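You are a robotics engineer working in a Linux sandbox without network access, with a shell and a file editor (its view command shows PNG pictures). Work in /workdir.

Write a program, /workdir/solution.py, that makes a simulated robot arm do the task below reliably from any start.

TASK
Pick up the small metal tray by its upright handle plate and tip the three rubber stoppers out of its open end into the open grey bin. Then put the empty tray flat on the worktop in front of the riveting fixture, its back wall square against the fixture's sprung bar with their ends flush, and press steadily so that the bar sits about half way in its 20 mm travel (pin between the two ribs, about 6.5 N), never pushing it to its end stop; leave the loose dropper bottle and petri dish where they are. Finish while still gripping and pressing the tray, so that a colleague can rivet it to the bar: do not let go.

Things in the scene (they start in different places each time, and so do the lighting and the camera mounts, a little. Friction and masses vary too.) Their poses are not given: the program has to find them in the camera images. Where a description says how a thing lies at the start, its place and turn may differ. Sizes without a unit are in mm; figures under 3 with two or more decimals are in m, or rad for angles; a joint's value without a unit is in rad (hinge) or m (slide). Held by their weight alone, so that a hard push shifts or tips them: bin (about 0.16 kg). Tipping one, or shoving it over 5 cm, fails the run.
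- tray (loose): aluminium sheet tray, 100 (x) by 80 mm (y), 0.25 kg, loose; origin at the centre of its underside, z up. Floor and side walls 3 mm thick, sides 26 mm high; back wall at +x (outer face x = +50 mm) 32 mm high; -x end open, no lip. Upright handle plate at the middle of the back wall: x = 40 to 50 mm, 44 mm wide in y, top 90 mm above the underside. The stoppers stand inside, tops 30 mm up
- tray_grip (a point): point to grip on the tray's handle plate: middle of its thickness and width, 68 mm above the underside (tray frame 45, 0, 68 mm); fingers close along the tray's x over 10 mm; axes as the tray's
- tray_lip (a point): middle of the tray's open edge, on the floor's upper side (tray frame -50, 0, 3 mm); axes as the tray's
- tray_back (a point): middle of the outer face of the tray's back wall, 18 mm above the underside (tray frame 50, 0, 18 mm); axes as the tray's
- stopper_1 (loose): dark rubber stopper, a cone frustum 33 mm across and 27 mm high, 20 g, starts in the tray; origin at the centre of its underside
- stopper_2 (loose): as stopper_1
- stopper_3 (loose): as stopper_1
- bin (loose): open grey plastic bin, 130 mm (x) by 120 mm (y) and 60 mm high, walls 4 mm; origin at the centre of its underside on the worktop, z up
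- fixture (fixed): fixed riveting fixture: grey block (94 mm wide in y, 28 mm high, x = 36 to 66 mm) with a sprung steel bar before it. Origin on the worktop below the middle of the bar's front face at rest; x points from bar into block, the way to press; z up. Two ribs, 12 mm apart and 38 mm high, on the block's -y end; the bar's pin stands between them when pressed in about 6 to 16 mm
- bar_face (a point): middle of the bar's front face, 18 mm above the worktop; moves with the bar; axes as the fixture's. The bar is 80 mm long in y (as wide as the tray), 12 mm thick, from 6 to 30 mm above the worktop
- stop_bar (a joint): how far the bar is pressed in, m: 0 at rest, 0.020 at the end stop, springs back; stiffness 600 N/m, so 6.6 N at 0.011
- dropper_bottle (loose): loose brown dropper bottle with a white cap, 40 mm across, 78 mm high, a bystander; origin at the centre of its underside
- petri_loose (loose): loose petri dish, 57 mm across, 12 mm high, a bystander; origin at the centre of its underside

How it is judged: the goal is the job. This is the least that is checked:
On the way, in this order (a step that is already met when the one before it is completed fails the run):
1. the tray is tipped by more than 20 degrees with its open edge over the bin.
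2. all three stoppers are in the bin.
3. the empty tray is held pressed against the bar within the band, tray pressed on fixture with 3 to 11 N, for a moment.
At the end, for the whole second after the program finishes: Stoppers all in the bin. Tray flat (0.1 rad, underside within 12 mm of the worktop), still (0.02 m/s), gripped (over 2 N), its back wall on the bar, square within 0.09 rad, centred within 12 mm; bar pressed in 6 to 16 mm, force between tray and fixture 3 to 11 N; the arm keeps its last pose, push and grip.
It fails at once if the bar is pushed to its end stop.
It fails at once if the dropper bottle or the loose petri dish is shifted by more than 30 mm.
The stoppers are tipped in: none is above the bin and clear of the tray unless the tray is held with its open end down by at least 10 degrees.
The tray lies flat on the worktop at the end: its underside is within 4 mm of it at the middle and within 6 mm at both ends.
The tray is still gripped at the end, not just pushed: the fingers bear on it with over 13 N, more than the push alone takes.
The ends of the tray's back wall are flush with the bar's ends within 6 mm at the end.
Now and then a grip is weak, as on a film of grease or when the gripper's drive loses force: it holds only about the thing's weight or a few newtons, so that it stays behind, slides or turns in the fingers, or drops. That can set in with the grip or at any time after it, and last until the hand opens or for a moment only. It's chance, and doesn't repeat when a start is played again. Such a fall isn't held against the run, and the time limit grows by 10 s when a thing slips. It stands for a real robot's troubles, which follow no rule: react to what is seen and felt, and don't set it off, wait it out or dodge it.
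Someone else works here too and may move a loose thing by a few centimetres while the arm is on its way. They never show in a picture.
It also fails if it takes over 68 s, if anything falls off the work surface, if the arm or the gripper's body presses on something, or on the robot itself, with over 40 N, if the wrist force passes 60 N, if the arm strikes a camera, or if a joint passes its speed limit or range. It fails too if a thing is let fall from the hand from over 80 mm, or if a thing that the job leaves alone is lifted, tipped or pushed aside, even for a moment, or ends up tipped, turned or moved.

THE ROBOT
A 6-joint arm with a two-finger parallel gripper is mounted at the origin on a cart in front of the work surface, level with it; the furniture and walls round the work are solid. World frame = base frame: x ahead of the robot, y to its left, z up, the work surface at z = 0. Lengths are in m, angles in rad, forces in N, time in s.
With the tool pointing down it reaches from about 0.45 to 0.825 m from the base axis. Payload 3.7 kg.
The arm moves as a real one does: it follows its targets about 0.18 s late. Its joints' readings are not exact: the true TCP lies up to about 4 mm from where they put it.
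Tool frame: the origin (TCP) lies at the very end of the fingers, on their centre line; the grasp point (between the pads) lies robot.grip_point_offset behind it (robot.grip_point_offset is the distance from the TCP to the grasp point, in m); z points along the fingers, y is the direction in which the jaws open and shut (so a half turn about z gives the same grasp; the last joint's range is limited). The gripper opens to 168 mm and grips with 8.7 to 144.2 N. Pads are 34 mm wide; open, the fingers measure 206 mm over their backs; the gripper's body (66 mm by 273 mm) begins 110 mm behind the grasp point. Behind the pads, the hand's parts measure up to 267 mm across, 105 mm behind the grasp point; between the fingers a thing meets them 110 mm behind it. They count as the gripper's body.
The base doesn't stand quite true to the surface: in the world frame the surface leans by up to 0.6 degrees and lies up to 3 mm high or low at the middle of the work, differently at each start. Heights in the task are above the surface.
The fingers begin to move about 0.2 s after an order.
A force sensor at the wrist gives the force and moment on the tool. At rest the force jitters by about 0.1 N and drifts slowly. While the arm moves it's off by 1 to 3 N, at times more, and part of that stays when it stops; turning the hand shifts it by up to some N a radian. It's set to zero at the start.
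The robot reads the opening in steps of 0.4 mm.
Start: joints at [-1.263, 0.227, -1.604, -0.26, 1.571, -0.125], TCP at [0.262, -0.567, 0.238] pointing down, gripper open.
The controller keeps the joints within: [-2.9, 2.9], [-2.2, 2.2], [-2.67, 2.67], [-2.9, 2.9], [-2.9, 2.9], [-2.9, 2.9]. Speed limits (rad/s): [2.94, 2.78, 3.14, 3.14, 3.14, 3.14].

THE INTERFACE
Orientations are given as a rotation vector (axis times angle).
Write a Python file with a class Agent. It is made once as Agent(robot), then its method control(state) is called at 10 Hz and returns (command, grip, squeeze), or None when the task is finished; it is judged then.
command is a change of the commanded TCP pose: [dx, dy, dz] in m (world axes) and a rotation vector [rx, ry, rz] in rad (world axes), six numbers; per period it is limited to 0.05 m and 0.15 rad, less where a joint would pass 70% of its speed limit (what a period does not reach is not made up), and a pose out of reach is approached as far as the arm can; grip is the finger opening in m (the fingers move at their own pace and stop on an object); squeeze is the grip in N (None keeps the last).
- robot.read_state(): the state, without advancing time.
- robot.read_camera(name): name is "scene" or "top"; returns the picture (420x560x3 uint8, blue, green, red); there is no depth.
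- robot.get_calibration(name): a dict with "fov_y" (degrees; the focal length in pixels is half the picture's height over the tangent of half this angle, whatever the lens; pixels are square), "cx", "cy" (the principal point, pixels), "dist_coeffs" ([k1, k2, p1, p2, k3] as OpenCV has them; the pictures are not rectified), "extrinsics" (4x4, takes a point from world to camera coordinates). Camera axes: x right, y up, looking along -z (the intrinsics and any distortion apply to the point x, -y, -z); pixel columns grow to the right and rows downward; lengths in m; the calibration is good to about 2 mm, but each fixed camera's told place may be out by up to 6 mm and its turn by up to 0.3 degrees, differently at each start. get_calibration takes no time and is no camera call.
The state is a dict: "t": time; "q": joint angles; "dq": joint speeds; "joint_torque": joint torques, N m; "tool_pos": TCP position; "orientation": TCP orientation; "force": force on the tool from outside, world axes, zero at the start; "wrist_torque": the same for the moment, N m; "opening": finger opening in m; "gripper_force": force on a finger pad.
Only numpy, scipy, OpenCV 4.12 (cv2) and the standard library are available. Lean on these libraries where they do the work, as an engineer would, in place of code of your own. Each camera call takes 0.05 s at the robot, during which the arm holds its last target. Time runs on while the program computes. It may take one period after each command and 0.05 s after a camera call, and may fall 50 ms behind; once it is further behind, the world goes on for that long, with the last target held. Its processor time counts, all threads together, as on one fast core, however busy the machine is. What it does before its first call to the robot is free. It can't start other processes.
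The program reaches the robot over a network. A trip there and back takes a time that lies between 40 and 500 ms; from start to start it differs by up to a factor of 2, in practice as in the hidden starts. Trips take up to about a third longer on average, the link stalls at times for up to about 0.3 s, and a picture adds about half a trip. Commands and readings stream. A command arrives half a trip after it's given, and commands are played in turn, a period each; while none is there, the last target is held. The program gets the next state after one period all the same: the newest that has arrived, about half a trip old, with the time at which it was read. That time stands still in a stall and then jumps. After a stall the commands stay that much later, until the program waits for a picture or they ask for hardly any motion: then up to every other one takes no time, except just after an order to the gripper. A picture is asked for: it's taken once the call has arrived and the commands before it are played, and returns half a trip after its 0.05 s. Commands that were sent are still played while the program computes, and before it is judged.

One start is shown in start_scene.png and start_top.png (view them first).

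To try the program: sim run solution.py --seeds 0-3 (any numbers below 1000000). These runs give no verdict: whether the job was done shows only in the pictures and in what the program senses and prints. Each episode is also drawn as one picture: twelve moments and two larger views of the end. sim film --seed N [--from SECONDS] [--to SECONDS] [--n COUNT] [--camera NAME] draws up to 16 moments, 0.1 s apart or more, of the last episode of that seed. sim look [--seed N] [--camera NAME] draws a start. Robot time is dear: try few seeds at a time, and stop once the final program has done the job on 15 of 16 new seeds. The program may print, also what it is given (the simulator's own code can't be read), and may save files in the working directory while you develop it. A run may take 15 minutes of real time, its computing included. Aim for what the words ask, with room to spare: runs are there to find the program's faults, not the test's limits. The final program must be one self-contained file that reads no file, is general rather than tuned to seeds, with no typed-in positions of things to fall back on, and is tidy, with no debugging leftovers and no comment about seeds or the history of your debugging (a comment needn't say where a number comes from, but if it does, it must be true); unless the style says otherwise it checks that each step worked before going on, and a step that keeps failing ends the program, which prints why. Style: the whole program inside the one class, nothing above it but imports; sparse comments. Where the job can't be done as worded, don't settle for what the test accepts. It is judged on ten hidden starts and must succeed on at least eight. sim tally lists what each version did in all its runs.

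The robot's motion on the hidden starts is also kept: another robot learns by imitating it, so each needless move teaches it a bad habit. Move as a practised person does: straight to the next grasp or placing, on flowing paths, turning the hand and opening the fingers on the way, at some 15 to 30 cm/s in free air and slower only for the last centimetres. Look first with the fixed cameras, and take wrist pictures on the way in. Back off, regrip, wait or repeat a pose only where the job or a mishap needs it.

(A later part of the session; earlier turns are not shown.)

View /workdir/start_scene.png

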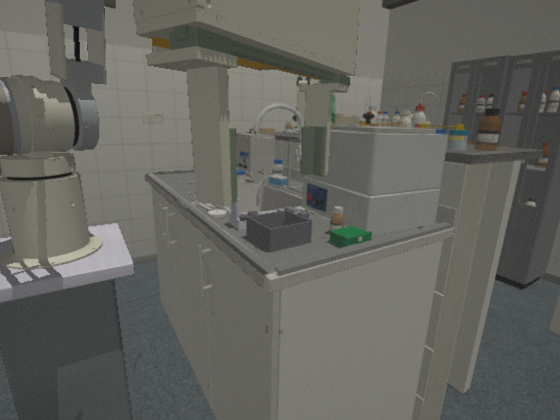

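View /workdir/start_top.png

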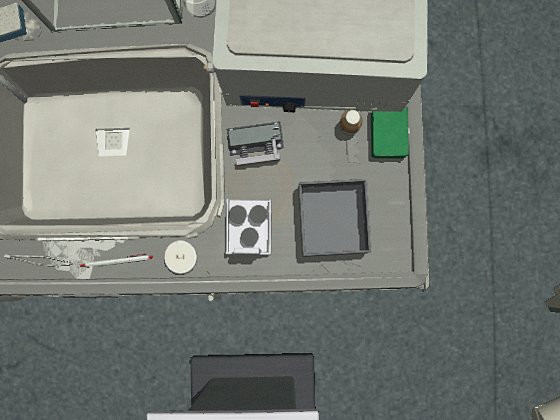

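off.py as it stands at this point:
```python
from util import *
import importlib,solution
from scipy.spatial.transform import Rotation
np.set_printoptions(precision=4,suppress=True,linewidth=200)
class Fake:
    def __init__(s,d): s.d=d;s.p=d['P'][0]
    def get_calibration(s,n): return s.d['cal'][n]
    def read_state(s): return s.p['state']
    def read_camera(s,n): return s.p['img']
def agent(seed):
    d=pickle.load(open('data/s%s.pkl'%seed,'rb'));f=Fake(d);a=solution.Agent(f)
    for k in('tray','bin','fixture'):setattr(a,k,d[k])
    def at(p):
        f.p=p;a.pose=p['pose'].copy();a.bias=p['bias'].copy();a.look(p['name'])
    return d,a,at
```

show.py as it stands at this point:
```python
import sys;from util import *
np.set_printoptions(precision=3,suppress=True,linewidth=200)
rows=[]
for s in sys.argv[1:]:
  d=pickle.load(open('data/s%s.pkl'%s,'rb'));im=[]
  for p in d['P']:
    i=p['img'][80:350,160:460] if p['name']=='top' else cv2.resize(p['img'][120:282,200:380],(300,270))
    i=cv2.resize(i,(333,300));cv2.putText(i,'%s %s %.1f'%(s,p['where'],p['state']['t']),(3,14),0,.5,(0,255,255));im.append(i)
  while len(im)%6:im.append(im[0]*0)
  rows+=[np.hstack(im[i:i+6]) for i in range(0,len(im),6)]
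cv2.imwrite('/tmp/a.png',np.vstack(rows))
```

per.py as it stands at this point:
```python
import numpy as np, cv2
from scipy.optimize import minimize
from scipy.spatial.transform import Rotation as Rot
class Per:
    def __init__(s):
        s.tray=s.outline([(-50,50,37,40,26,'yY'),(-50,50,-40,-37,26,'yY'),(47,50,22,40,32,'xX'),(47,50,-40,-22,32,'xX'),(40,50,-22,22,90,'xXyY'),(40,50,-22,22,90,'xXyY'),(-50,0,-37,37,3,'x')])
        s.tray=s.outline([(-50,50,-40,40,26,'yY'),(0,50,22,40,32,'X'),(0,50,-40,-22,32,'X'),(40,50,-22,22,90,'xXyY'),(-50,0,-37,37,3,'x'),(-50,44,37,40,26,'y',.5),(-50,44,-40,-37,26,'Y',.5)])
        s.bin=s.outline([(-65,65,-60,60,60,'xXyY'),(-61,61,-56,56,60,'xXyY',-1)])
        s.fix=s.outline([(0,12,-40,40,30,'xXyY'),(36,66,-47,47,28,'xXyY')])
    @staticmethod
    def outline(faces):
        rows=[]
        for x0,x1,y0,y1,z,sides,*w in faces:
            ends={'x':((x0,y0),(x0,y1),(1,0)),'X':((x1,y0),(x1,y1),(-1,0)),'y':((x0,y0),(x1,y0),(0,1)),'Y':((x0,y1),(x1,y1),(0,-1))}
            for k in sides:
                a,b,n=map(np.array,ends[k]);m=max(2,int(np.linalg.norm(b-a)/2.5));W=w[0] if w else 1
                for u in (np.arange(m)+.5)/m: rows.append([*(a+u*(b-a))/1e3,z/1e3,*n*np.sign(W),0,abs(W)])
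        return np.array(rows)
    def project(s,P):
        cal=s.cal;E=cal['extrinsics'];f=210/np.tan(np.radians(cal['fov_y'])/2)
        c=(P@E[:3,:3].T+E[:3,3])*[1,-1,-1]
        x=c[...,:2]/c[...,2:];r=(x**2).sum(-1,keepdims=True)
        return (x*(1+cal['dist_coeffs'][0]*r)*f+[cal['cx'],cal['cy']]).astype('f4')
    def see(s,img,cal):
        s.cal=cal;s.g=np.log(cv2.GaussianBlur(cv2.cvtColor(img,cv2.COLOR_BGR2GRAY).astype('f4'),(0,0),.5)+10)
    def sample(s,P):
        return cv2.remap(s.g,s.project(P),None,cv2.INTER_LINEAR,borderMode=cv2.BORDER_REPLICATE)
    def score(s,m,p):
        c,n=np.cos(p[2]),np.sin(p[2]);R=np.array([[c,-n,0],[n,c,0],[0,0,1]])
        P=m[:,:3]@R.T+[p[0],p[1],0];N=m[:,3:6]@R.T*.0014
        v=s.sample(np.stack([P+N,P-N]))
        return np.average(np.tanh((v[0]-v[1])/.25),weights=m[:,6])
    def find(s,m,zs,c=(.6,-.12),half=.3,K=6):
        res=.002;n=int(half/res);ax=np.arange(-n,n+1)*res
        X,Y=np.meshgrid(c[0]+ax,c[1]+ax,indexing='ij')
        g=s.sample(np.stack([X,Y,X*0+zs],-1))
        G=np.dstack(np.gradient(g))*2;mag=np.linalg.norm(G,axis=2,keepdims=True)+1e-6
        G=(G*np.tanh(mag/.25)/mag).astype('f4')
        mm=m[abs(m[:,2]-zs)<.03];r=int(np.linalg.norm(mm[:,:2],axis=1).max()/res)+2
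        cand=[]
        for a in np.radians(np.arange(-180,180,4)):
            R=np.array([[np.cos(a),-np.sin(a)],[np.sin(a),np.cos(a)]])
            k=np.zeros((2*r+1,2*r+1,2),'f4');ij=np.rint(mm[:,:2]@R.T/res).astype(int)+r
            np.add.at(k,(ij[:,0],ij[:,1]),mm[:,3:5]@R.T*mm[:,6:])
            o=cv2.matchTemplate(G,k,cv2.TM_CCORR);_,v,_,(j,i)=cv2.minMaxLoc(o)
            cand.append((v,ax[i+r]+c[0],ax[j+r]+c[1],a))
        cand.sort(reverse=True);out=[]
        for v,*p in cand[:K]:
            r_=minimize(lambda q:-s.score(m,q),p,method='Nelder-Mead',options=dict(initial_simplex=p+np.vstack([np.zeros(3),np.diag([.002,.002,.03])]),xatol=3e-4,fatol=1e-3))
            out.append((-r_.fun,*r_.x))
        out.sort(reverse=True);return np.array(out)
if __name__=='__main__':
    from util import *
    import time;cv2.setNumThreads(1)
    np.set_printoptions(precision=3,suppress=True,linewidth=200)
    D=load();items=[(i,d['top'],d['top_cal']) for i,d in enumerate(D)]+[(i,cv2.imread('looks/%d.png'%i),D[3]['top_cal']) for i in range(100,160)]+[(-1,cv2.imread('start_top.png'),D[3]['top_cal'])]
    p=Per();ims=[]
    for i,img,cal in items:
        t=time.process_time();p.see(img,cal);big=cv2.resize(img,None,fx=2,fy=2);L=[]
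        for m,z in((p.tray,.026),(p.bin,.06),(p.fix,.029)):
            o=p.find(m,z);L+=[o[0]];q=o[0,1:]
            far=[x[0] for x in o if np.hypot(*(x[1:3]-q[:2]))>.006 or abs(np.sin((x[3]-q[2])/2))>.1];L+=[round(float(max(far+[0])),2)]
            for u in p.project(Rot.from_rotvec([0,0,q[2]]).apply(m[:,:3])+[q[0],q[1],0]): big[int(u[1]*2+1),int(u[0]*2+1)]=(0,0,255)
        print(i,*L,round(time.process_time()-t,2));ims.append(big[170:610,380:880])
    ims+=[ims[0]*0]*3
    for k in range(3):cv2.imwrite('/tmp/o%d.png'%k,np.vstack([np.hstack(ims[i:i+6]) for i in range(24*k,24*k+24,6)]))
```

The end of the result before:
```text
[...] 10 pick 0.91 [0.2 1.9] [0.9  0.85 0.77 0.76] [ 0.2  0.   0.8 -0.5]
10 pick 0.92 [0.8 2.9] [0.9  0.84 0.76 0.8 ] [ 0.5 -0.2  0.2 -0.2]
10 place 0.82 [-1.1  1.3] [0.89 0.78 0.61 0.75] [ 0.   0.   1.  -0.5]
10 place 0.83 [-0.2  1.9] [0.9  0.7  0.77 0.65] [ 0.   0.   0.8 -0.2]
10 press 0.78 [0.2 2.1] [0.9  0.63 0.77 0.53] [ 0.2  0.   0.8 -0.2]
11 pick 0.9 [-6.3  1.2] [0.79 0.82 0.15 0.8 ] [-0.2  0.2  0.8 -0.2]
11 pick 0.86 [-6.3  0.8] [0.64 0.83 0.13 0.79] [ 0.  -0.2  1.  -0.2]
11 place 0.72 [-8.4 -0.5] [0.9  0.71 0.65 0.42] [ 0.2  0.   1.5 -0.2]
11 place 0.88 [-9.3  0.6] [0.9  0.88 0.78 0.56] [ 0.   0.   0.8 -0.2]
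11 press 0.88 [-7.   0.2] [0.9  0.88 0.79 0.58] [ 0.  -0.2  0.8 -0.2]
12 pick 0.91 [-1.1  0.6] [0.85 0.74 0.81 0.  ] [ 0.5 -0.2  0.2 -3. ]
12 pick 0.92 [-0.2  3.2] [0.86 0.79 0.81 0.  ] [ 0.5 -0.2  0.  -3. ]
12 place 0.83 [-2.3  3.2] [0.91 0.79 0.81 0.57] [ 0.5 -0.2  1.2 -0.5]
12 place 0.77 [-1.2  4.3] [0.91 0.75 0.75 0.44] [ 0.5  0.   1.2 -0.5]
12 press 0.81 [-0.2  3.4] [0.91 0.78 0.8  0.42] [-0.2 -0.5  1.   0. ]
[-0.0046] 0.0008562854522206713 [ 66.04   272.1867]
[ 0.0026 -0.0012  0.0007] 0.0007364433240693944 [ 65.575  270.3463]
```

```bash
cd /workdir; python - <<'E'
from off import *
for seed in(8,12,7):
  d,a,at=agent(seed)
  for p in d['P'][1:]:
    if p['name']=='top' and p['where'] in('pick','place'):
      t=p['state']['t'];print(seed,p['where'],t,(p['state']['tool_pos']-p['pose'][:3])*1e3,p['state']['dq'][:4])
      if seed==8:
       for l in d['L']:
        if -.45<l[1]['t']-t<.2:print('    ',l[1]['t'],(l[1]['tool_pos']-p['pose'][:3])*1e3,(l[0][:3]-p['pose'][:3])*1e3)
E
sim film --seed 13 --from 4 --n 12 --camera top
```

```text
8 pick 4.4417 [-0.7651 -2.1394  0.9906] [ 0.0336  0.0188  0.0071 -0.0196]
     4.075 [-10.0953 -28.5181   7.7375] [0. 0. 0.]
     4.175 [ -6.4777 -16.5506   4.2686] [0. 0. 0.]
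     4.275 [-3.629  -8.2661  2.0526] [ 0.6747  1.3366 -0.5798]
8 pick 6.0833 [ 0.4305 -0.4805  1.5414] [ 0.0007  0.0028 -0.0017 -0.015 ]
     5.65 [-0.1916 -0.2879 10.5549] [0. 0. 0.]
     5.75 [-0.1864 -0.2889  5.9319] [0. 0. 0.]
     5.85 [-0.0376 -0.335   3.1157] [0. 0. 0.]
     5.95 [ 0.1166 -0.3816  1.7573] [0. 0. 0.]
8 place 12.7417 [-0.1787 -1.1007  0.9095] [0.038  0.0253 0.0514 0.0573]
     12.3 [ -6.2825 -28.1961  15.2579] [0. 0. 0.]
     12.4 [ -3.7268 -17.132    9.951 ] [0. 0. 0.]
     12.5 [-1.908  -8.9359  5.5974] [ 0.3148  0.8566 -0.0814]
8 place 14.7167 [ 0.3827 -0.547   1.5956] [ 0.001   0.0034 -0.0019 -0.0121]
     14.2833 [-0.1467 -0.6547 11.7797] [0. 0. 0.]
     14.3833 [-0.0381 -0.572   6.9079] [0. 0. 0.]
     14.475 [ 0.057  -0.5229  3.8836] [0. 0. 0.]
     14.5833 [ 0.1442 -0.5028  1.9938] [ 0.   0.  -0.4]
     14.75 [ 0.4386 -0.5556  1.6128] [ 0.   0.  -0.8]
     14.9083 [ 0.4492 -0.5517  1.3995] [ 0.   0.  -1.2]
12 pick 4.8083 [-0.9327 -1.8966  0.6688] [ 0.0275  0.0217  0.0163 -0.0098]
12 pick 6.55 [ 0.3233 -0.2764  1.1517] [-0.0012  0.0012 -0.0018 -0.0087]
12 place 13.2917 [-0.1954 -0.6482  0.8156] [0.0028 0.0023 0.0242 0.0266]
12 place 15.3583 [ 0.28   -0.2711  1.1898] [ 0.0001  0.0019 -0.0007 -0.0082]
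7 pick 4.075 [-0.3201 -1.5291  0.9777] [ 0.0047  0.0021  0.0065 -0.0049]
7 pick 5.8583 [ 0.3894 -0.5365  1.1649] [-0.0004  0.0011 -0.0014 -0.0085]
7 place 12.475 [-0.1455 -1.0072  0.6115] [0.0243 0.0205 0.0512 0.0648]
7 place 14.5583 [ 0.395  -0.496   1.2236] [-0.0003  0.0021 -0.0021 -0.0058]
picture: /workdir/pics/part_0_13.png
```

View /workdir/pics/part_0_13.png

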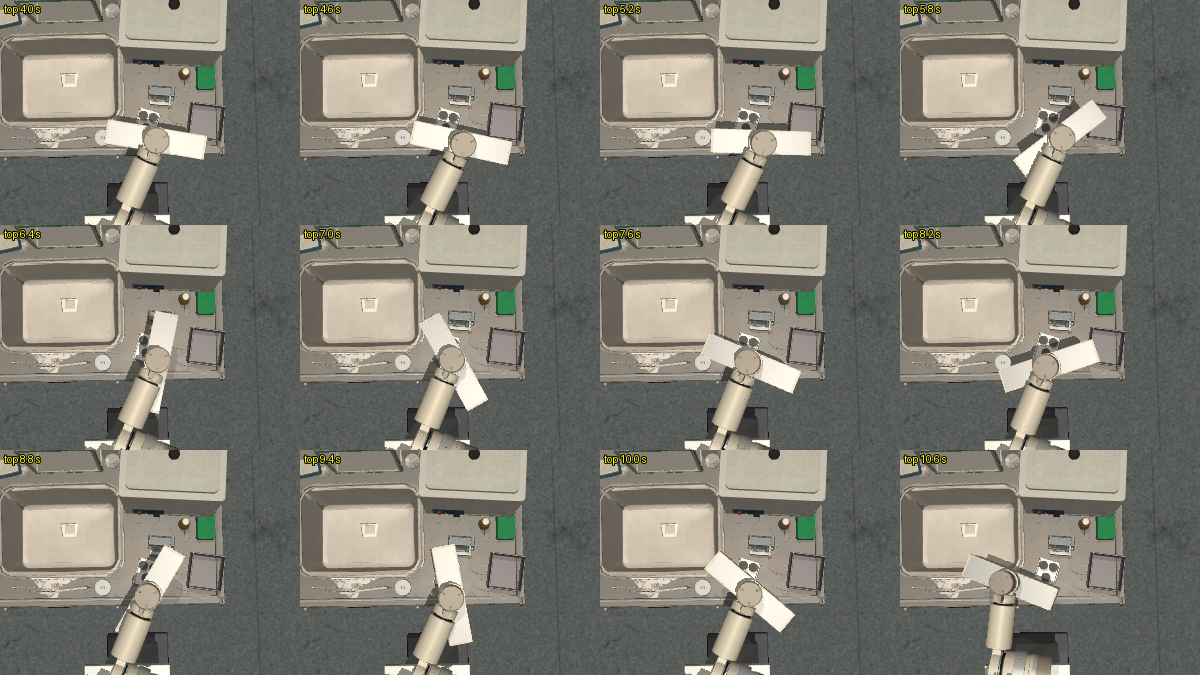

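```bash
cd /workdir; python - <<'E'
from off import *
import matplotlib
E
python - <<'E'
from off import *
np.set_printoptions(precision=0,suppress=True,linewidth=250)
for seed in range(13):
  d,a,at=agent(seed);L=d['L']
  i0=next(i for i,l in enumerate(L) if l[1]['gripper_force']>5)
  def m(l):
    R=Rotation.from_rotvec(l[1]['orientation']);return R.inv().apply(l[1]['wrist_torque'])[1],R.inv().apply(l[1]['force'])[0],l[1]['force'][2]
  b=np.mean([m(l) for l in L[i0-3:i0-1]],0)
  v=np.array([m(l) for l in L[i0:i0+26]])-b
  print(seed,'My',v[:,0]*1e3)
  if seed<3:print('   Fx',v[:,1]*10,'\n   Fz',v[:,2]*10,'\n    z',np.array([l[1]['tool_pos'][2] for l in L[i0:i0+26]])*1e3)
E
```

```text
0 My [  62.  -20.  408.   33.   49.  117.   81.   86.  -22.  -72.  -34.  -82. -109. -134. -178. -219. -264. -318. -363. -382. -442. -463. -523. -567. -634. -667.]
   Fx [  5.   2.  18.  -8.  -7.  15.   1.  -2.  -4. -14.   1.  -3. -22. -12. -22. -25. -18. -30. -24. -29. -34. -24. -30. -45. -44. -45.] 
   Fz [  5.  22.  17. -50. -57. -43. -51. -51. -38. -13. -13. -41. -29. -34. -30. -41. -38. -36. -41. -47. -43. -43. -30. -44. -36. -38.] 
    z [ 57.  57.  57.  57.  62.  73.  85. 102. 124. 141. 148. 152. 154. 155. 157. 158. 158. 159. 159. 160. 160. 161. 161. 161. 161. 161.]
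1 My [-113. -107.  229.   56.   33.  107.   92.   83.  -26.  -65.  -30. -109. -103. -116. -153. -196. -233. -279. -322. -397. -394. -432. -479. -526. -549. -572.]
   Fx [ -7.  -6.   6.  -3. -10.  12.  -8.   3.  -3.  -5. -13.  -7. -13.  10.  -5.   6.  -3.   7.   5.   5.  19.   4.   9.   5.   9.  14.] 
   Fz [ 20.  25.  32. -50. -60. -57. -44. -48. -28. -16. -17. -27. -41. -42. -34. -20. -36. -36. -24. -42. -32. -30. -32. -36. -27. -34.] 
    z [ 58.  58.  58.  58.  62.  72.  86. 103. 121. 139. 149. 153. 155. 156. 158. 158. 159. 160. 160. 160. 161. 161. 161. 161. 161. 161.]
2 My [ -64.  -94.  590.   45.   29.  134.  109.   74.   27.   22.    3. -154.  -35. -141. -178. -218. -240. -345. -364. -402. -459. -516. -550. -553. -528. -518.]
   Fx [ -4.  -6.  21.   8.  -7.   5.   3.   2.  10.  -4.   6.  -9.   1.   3.  -8.   2.   3.  -9. -11. -25.  -4.   1.  -3.  -8.  -2.  -1.] 
   Fz [ 16.  26.  23. -54. -66. -44. -50. -61. -37.  -9. -18. -34. -35. -29. -37. -34. -25. -46. -30. -35. -27. -20. -34. -38. -43. -27.] 
    z [ 57.  57.  57.  58.  62.  73.  86. 102. 121. 139. 148. 153. 155. 157. 159. 160. 160. 160. 160. 161. 161. 161. 161. 160. 160. 160.]
3 My [  307.   335.   905.     6.    50.   134.   105.    73.     5.    -2.    24.  -141.  -193.  -255.  -381.  -343.  -394.  -509.  -571.  -531.  -508.  -611.  -738.  -875. -1107. -1364.]
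4 My [   56.   194.    52.    55.   108.   104.    88.   107.   263.   329.   102.   -51.  -162.  -245.  -339.  -467.  -507.  -603.  -565.  -568.  -507.  -650.  -740.  -865. -1052. -1347.]
5 My [-187. -169.  842.  161.   84.  138.  128.  116.   59.   96.   53.   -7.  -30.  -78.  -89. -140. -180. -217. -270. -314. -352. -389. -398. -494. -507. -567.]
6 My [-359. -363.  518.  -60.  -72.   89.   78.  114.   14.   28.    5.   -0.  -55.  -99. -124. -178. -207. -246. -274. -333. -362. -390. -418. -453. -478. -548.]
7 My [  197.   347.   412.   388.    59.   184.   154.   130.    94.    71.    44.  -111.  -162.  -230.  -338.  -405.  -475.  -559.  -523.  -484.  -561.  -647.  -771.  -975. -1221. -1515.]
8 My [  191.    93.    70.   141.   108.    97.    95.    87.   300.   266.    50.   -68.  -146.  -220.  -268.  -352.  -444.  -515.  -549.  -552.  -533.  -488.  -595.  -711.  -857. -1070.]
9 My [    9.  -126.   752.    28.    86.   132.   104.   116.   150.   187.    40.   -82.  -183.  -232.  -310.  -427.  -493.  -558.  -555.  -519.  -495.  -583.  -689.  -842. -1057. -1296.]
10 My [ -36.  -60.  -45.  602.  -20.  109.  117.   77.  -20.    4.    0.  -93. -103. -141. -189. -244. -292. -350. -381. -452. -502. -553. -525. -503. -586. -710.]
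11 My [  70.   82.  156.   17.   91.  101.   94.   94.   56.   83.   45.    2.  -12. -185.  -39. -124. -170. -192. -219. -254. -284. -319. -338. -365. -418. -438.]
12 My [   -9.    14.   -20.    -7.   120.    99.   113.    96.   316.   375.   139.   -29.  -121.  -190.  -267.  -340.  -471.  -541.  -585.  -577.  -566.  -495.  -569.  -714.  -832. -1033.]
Traceback (most recent call last):
  File "<stdin>", line 2, in <module>
ModuleNotFoundError: No module named 'matplotlib'
```

```bash
cd /workdir; cat > t2.py <<'E'
from off import *
import time
def empt(a):
    pose=a.pose;h=a.hand(pose)
    pts=a.box(h,pose[:3]+a.bias-h.apply(a.GRIP),np.linspace(-.032,.025,8),np.linspace(-.02,.02,5),[.012])
    g=cv2.blur(cv2.cvtColor(a.picture['scene'],cv2.COLOR_BGR2GRAY),(5,5))
    v=cv2.remap(g,a.project('scene',pts[None]),None,1)
    w=cv2.remap(g,a.project('scene',a.box(a.frame(a.bin),[*a.bin[:2],0],np.linspace(-.05,.05,5),np.linspace(-.05,.05,5),[.03])[None]),None,1)
    return v.min(),np.median(v),np.median(w),round(v.min()/np.median(w),2)
def stoppers(a,centre,half,n=6):
    cell=.002;ax=np.arange(-half,half,cell);x,y=np.meshgrid(centre[0]+ax,centre[1]+ax,indexing='ij')
    a.develop('top',(.33,.33,.33))
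    plan=a.sample('top',np.dstack([x,y,0*x+.025]));gx,gy=np.gradient(cv2.GaussianBlur(plan[...,3],(0,0),.5));mag=np.hypot(np.hypot(gx,gy),.04)
    tot=0
    for t in np.linspace(0,2*np.pi,16,endpoint=False):
        c,s=np.cos(t),np.sin(t);k=np.zeros((23,23),'u1')
        for r in np.arange(.013,.0201,.001)/cell:k[11+round(r*c),11+round(r*s)]=1
        tot=tot+cv2.dilate(np.float32(np.clip((gx*c+gy*s)/mag,0,1)**2),k)/16
    tot=cv2.GaussianBlur(tot,(0,0),1);out=[]
    for _ in range(n):
        _,v,_,(j,i)=cv2.minMaxLoc(tot);out.append((v,x[i,j],y[i,j],np.exp(plan[i-3:i+4,j-3:j+4,3].mean())-10));cv2.circle(tot,(j,i),12,0,-1)
    return np.array(out)
if __name__=='__main__':
  ims=[]
  for seed in range(13):
    d,a,at=agent(seed);o=[]
    for p in d['P']:
      if p['name']=='scene' and p['where']=='tip':at(p);o.append(empt(a))
    print(seed,*[tuple(map(float,x)) for x in o])
    p=[p for p in d['P'] if p['name']=='top' and p['where']=='place'][0];at(p)
    t=time.time();S=stoppers(a,(.53,-.14),.23,7);im=p['img'].copy()
    for v,x,y,g in S:
      u=a.project('top',np.array([x,y,.025])).astype(int);cv2.putText(im,'%d'%(v*100),(u[0]-8,u[1]+4),0,.35,(0,255,255))
    ims.append(cv2.resize(im[90:320,200:450],None,fx=1.6,fy=1.6))
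  ims+=[ims[0]*0]*2
  cv2.imwrite('/tmp/a.png',np.vstack([np.hstack(ims[i:i+5]) for i in range(0,15,5)]))
  ims=[];d,a,at=agent(3)
  for s in(134,123,135,141,106,111,117,132,146,151,110,158,140,133,154):
    a.picture['top']=cv2.imread('looks/%d.png'%s);S=stoppers(a,(.53,-.14),.23,7);im=a.picture['top']
    for v,x,y,g in S:
      u=a.project('top',np.array([x,y,.025])).astype(int);cv2.putText(im,'%d'%(v*100),(u[0]-8,u[1]+4),0,.35,(0,255,255))
    ims.append(cv2.resize(im[90:320,200:450],None,fx=1.6,fy=1.6))
  cv2.imwrite('/tmp/b.png',np.vstack([np.hstack(ims[i:i+5]) for i in range(0,15,5)]))
E
python t2.py
```

View /tmp/a.png

View /tmp/b.png

```text
0 (65.0, 72.0, 75.0, 0.87) (122.0, 123.0, 75.0, 1.63)
1 (53.0, 60.0, 77.0, 0.69) (103.0, 110.0, 71.0, 1.45)
2 (54.0, 62.0, 74.0, 0.73) (118.0, 119.0, 75.0, 1.57)
3 (52.0, 57.5, 68.0, 0.76) (98.0, 100.0, 69.0, 1.42)
4 (62.0, 72.0, 72.0, 0.86) (134.0, 138.0, 72.0, 1.86)
5 (53.0, 96.0, 76.0, 0.7) (114.0, 130.0, 65.0, 1.75)
6 (63.0, 80.0, 80.0, 0.79) (141.0, 144.0, 81.0, 1.74)
7 (59.0, 79.0, 70.0, 0.84) (103.0, 107.0, 66.0, 1.56)
8 (64.0, 71.0, 85.0, 0.75) (134.0, 136.0, 83.0, 1.61)
9 (59.0, 72.0, 74.0, 0.8) (141.0, 146.0, 74.0, 1.91)
10 (66.0, 82.0, 83.0, 0.8) (121.0, 122.0, 77.0, 1.57)
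11 (49.0, 56.0, 65.0, 0.75) (111.0, 117.0, 66.0, 1.68)
12 (54.0, 83.0, 60.0, 0.9) (118.0, 133.0, 56.0, 2.11)
```

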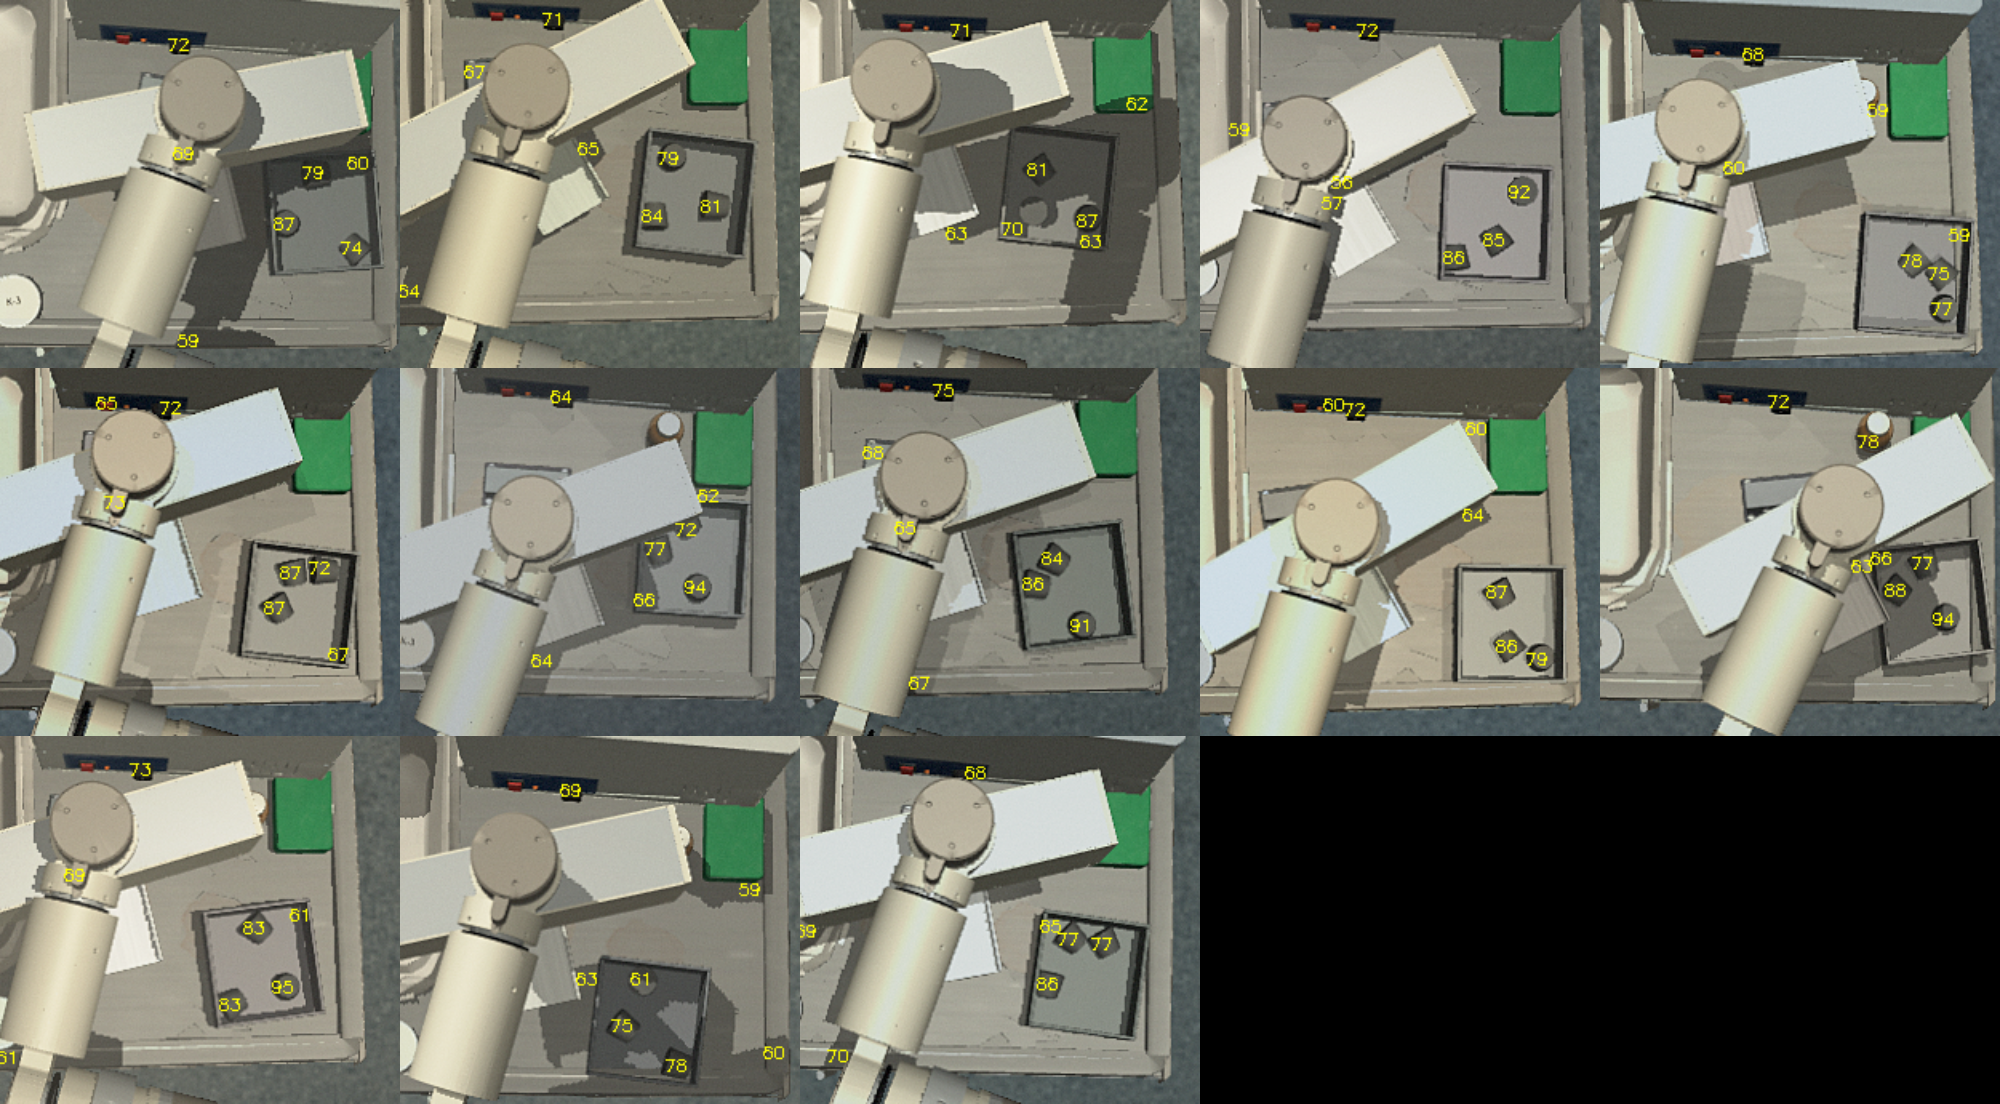

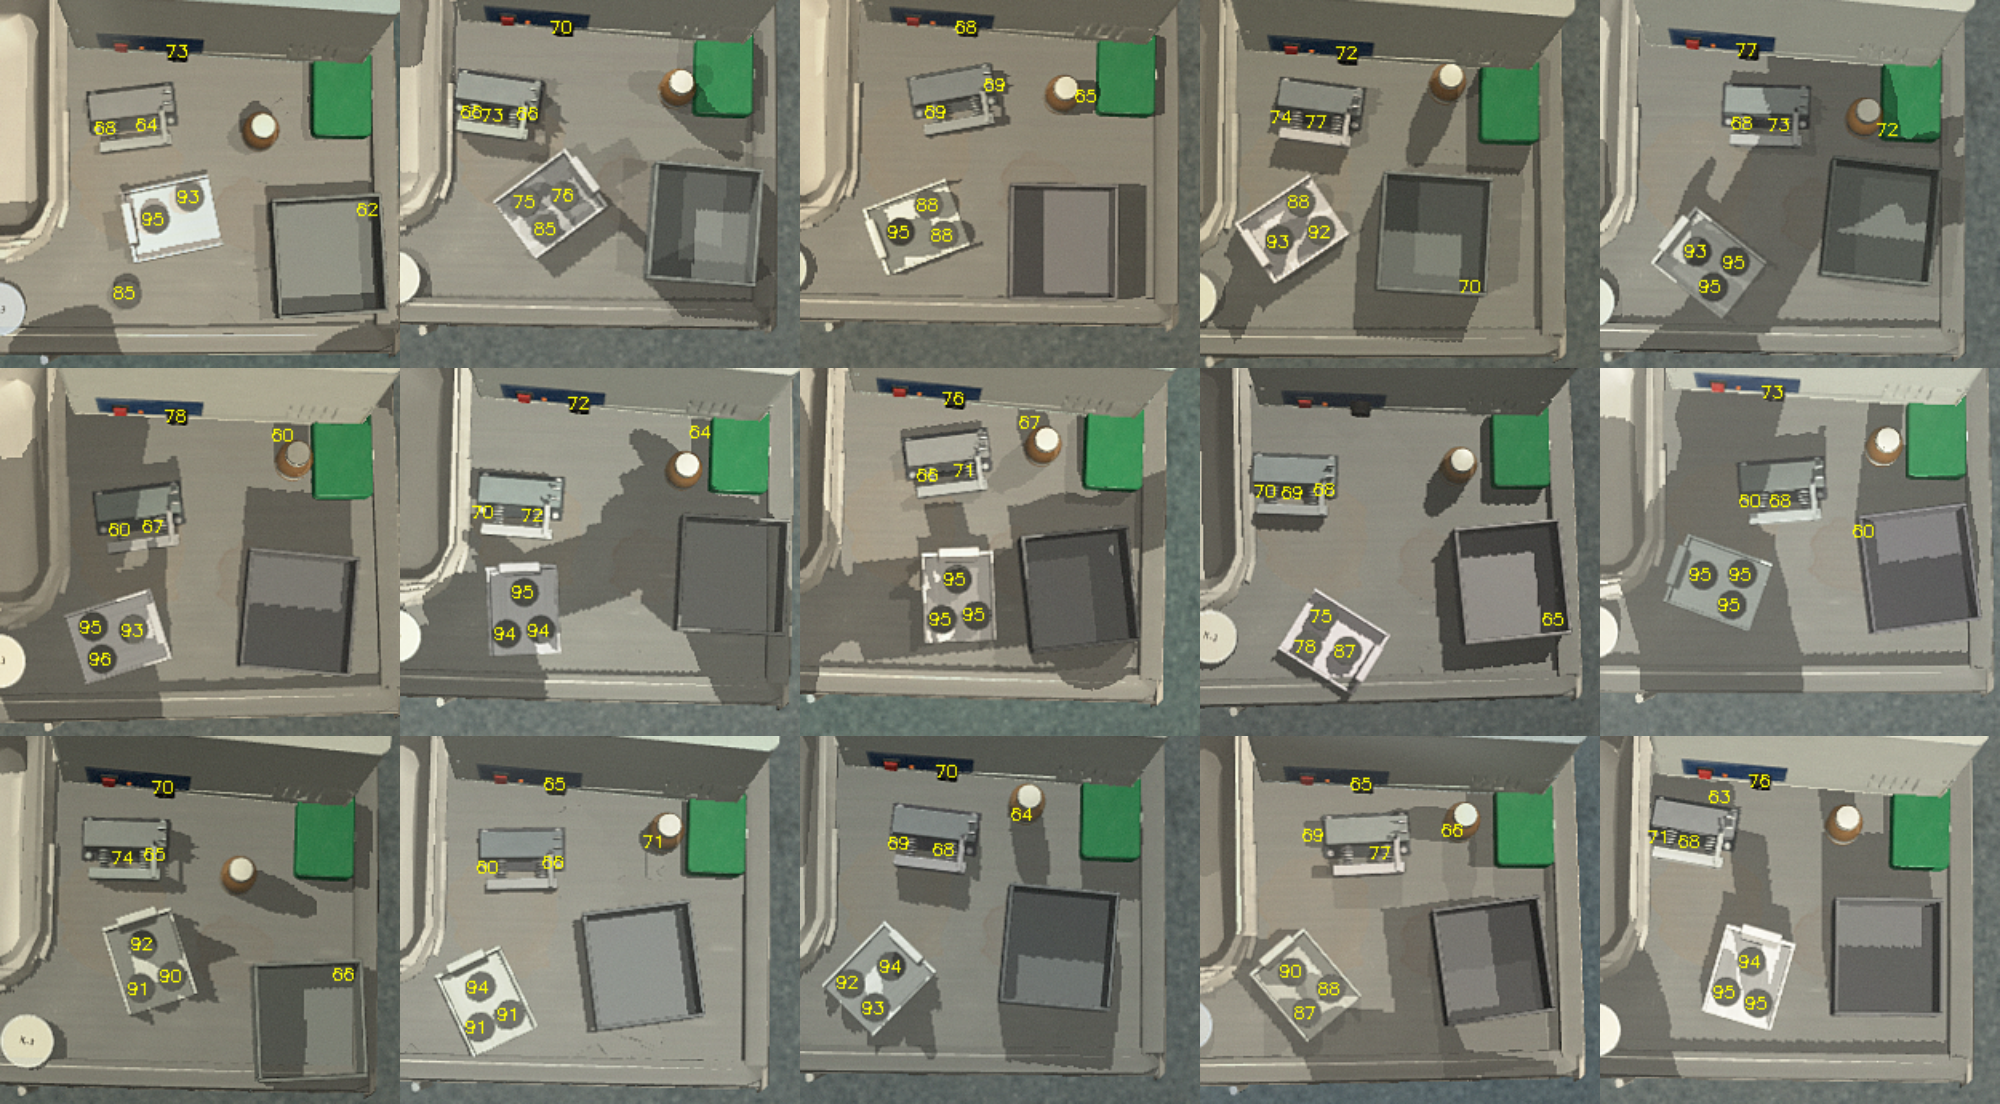

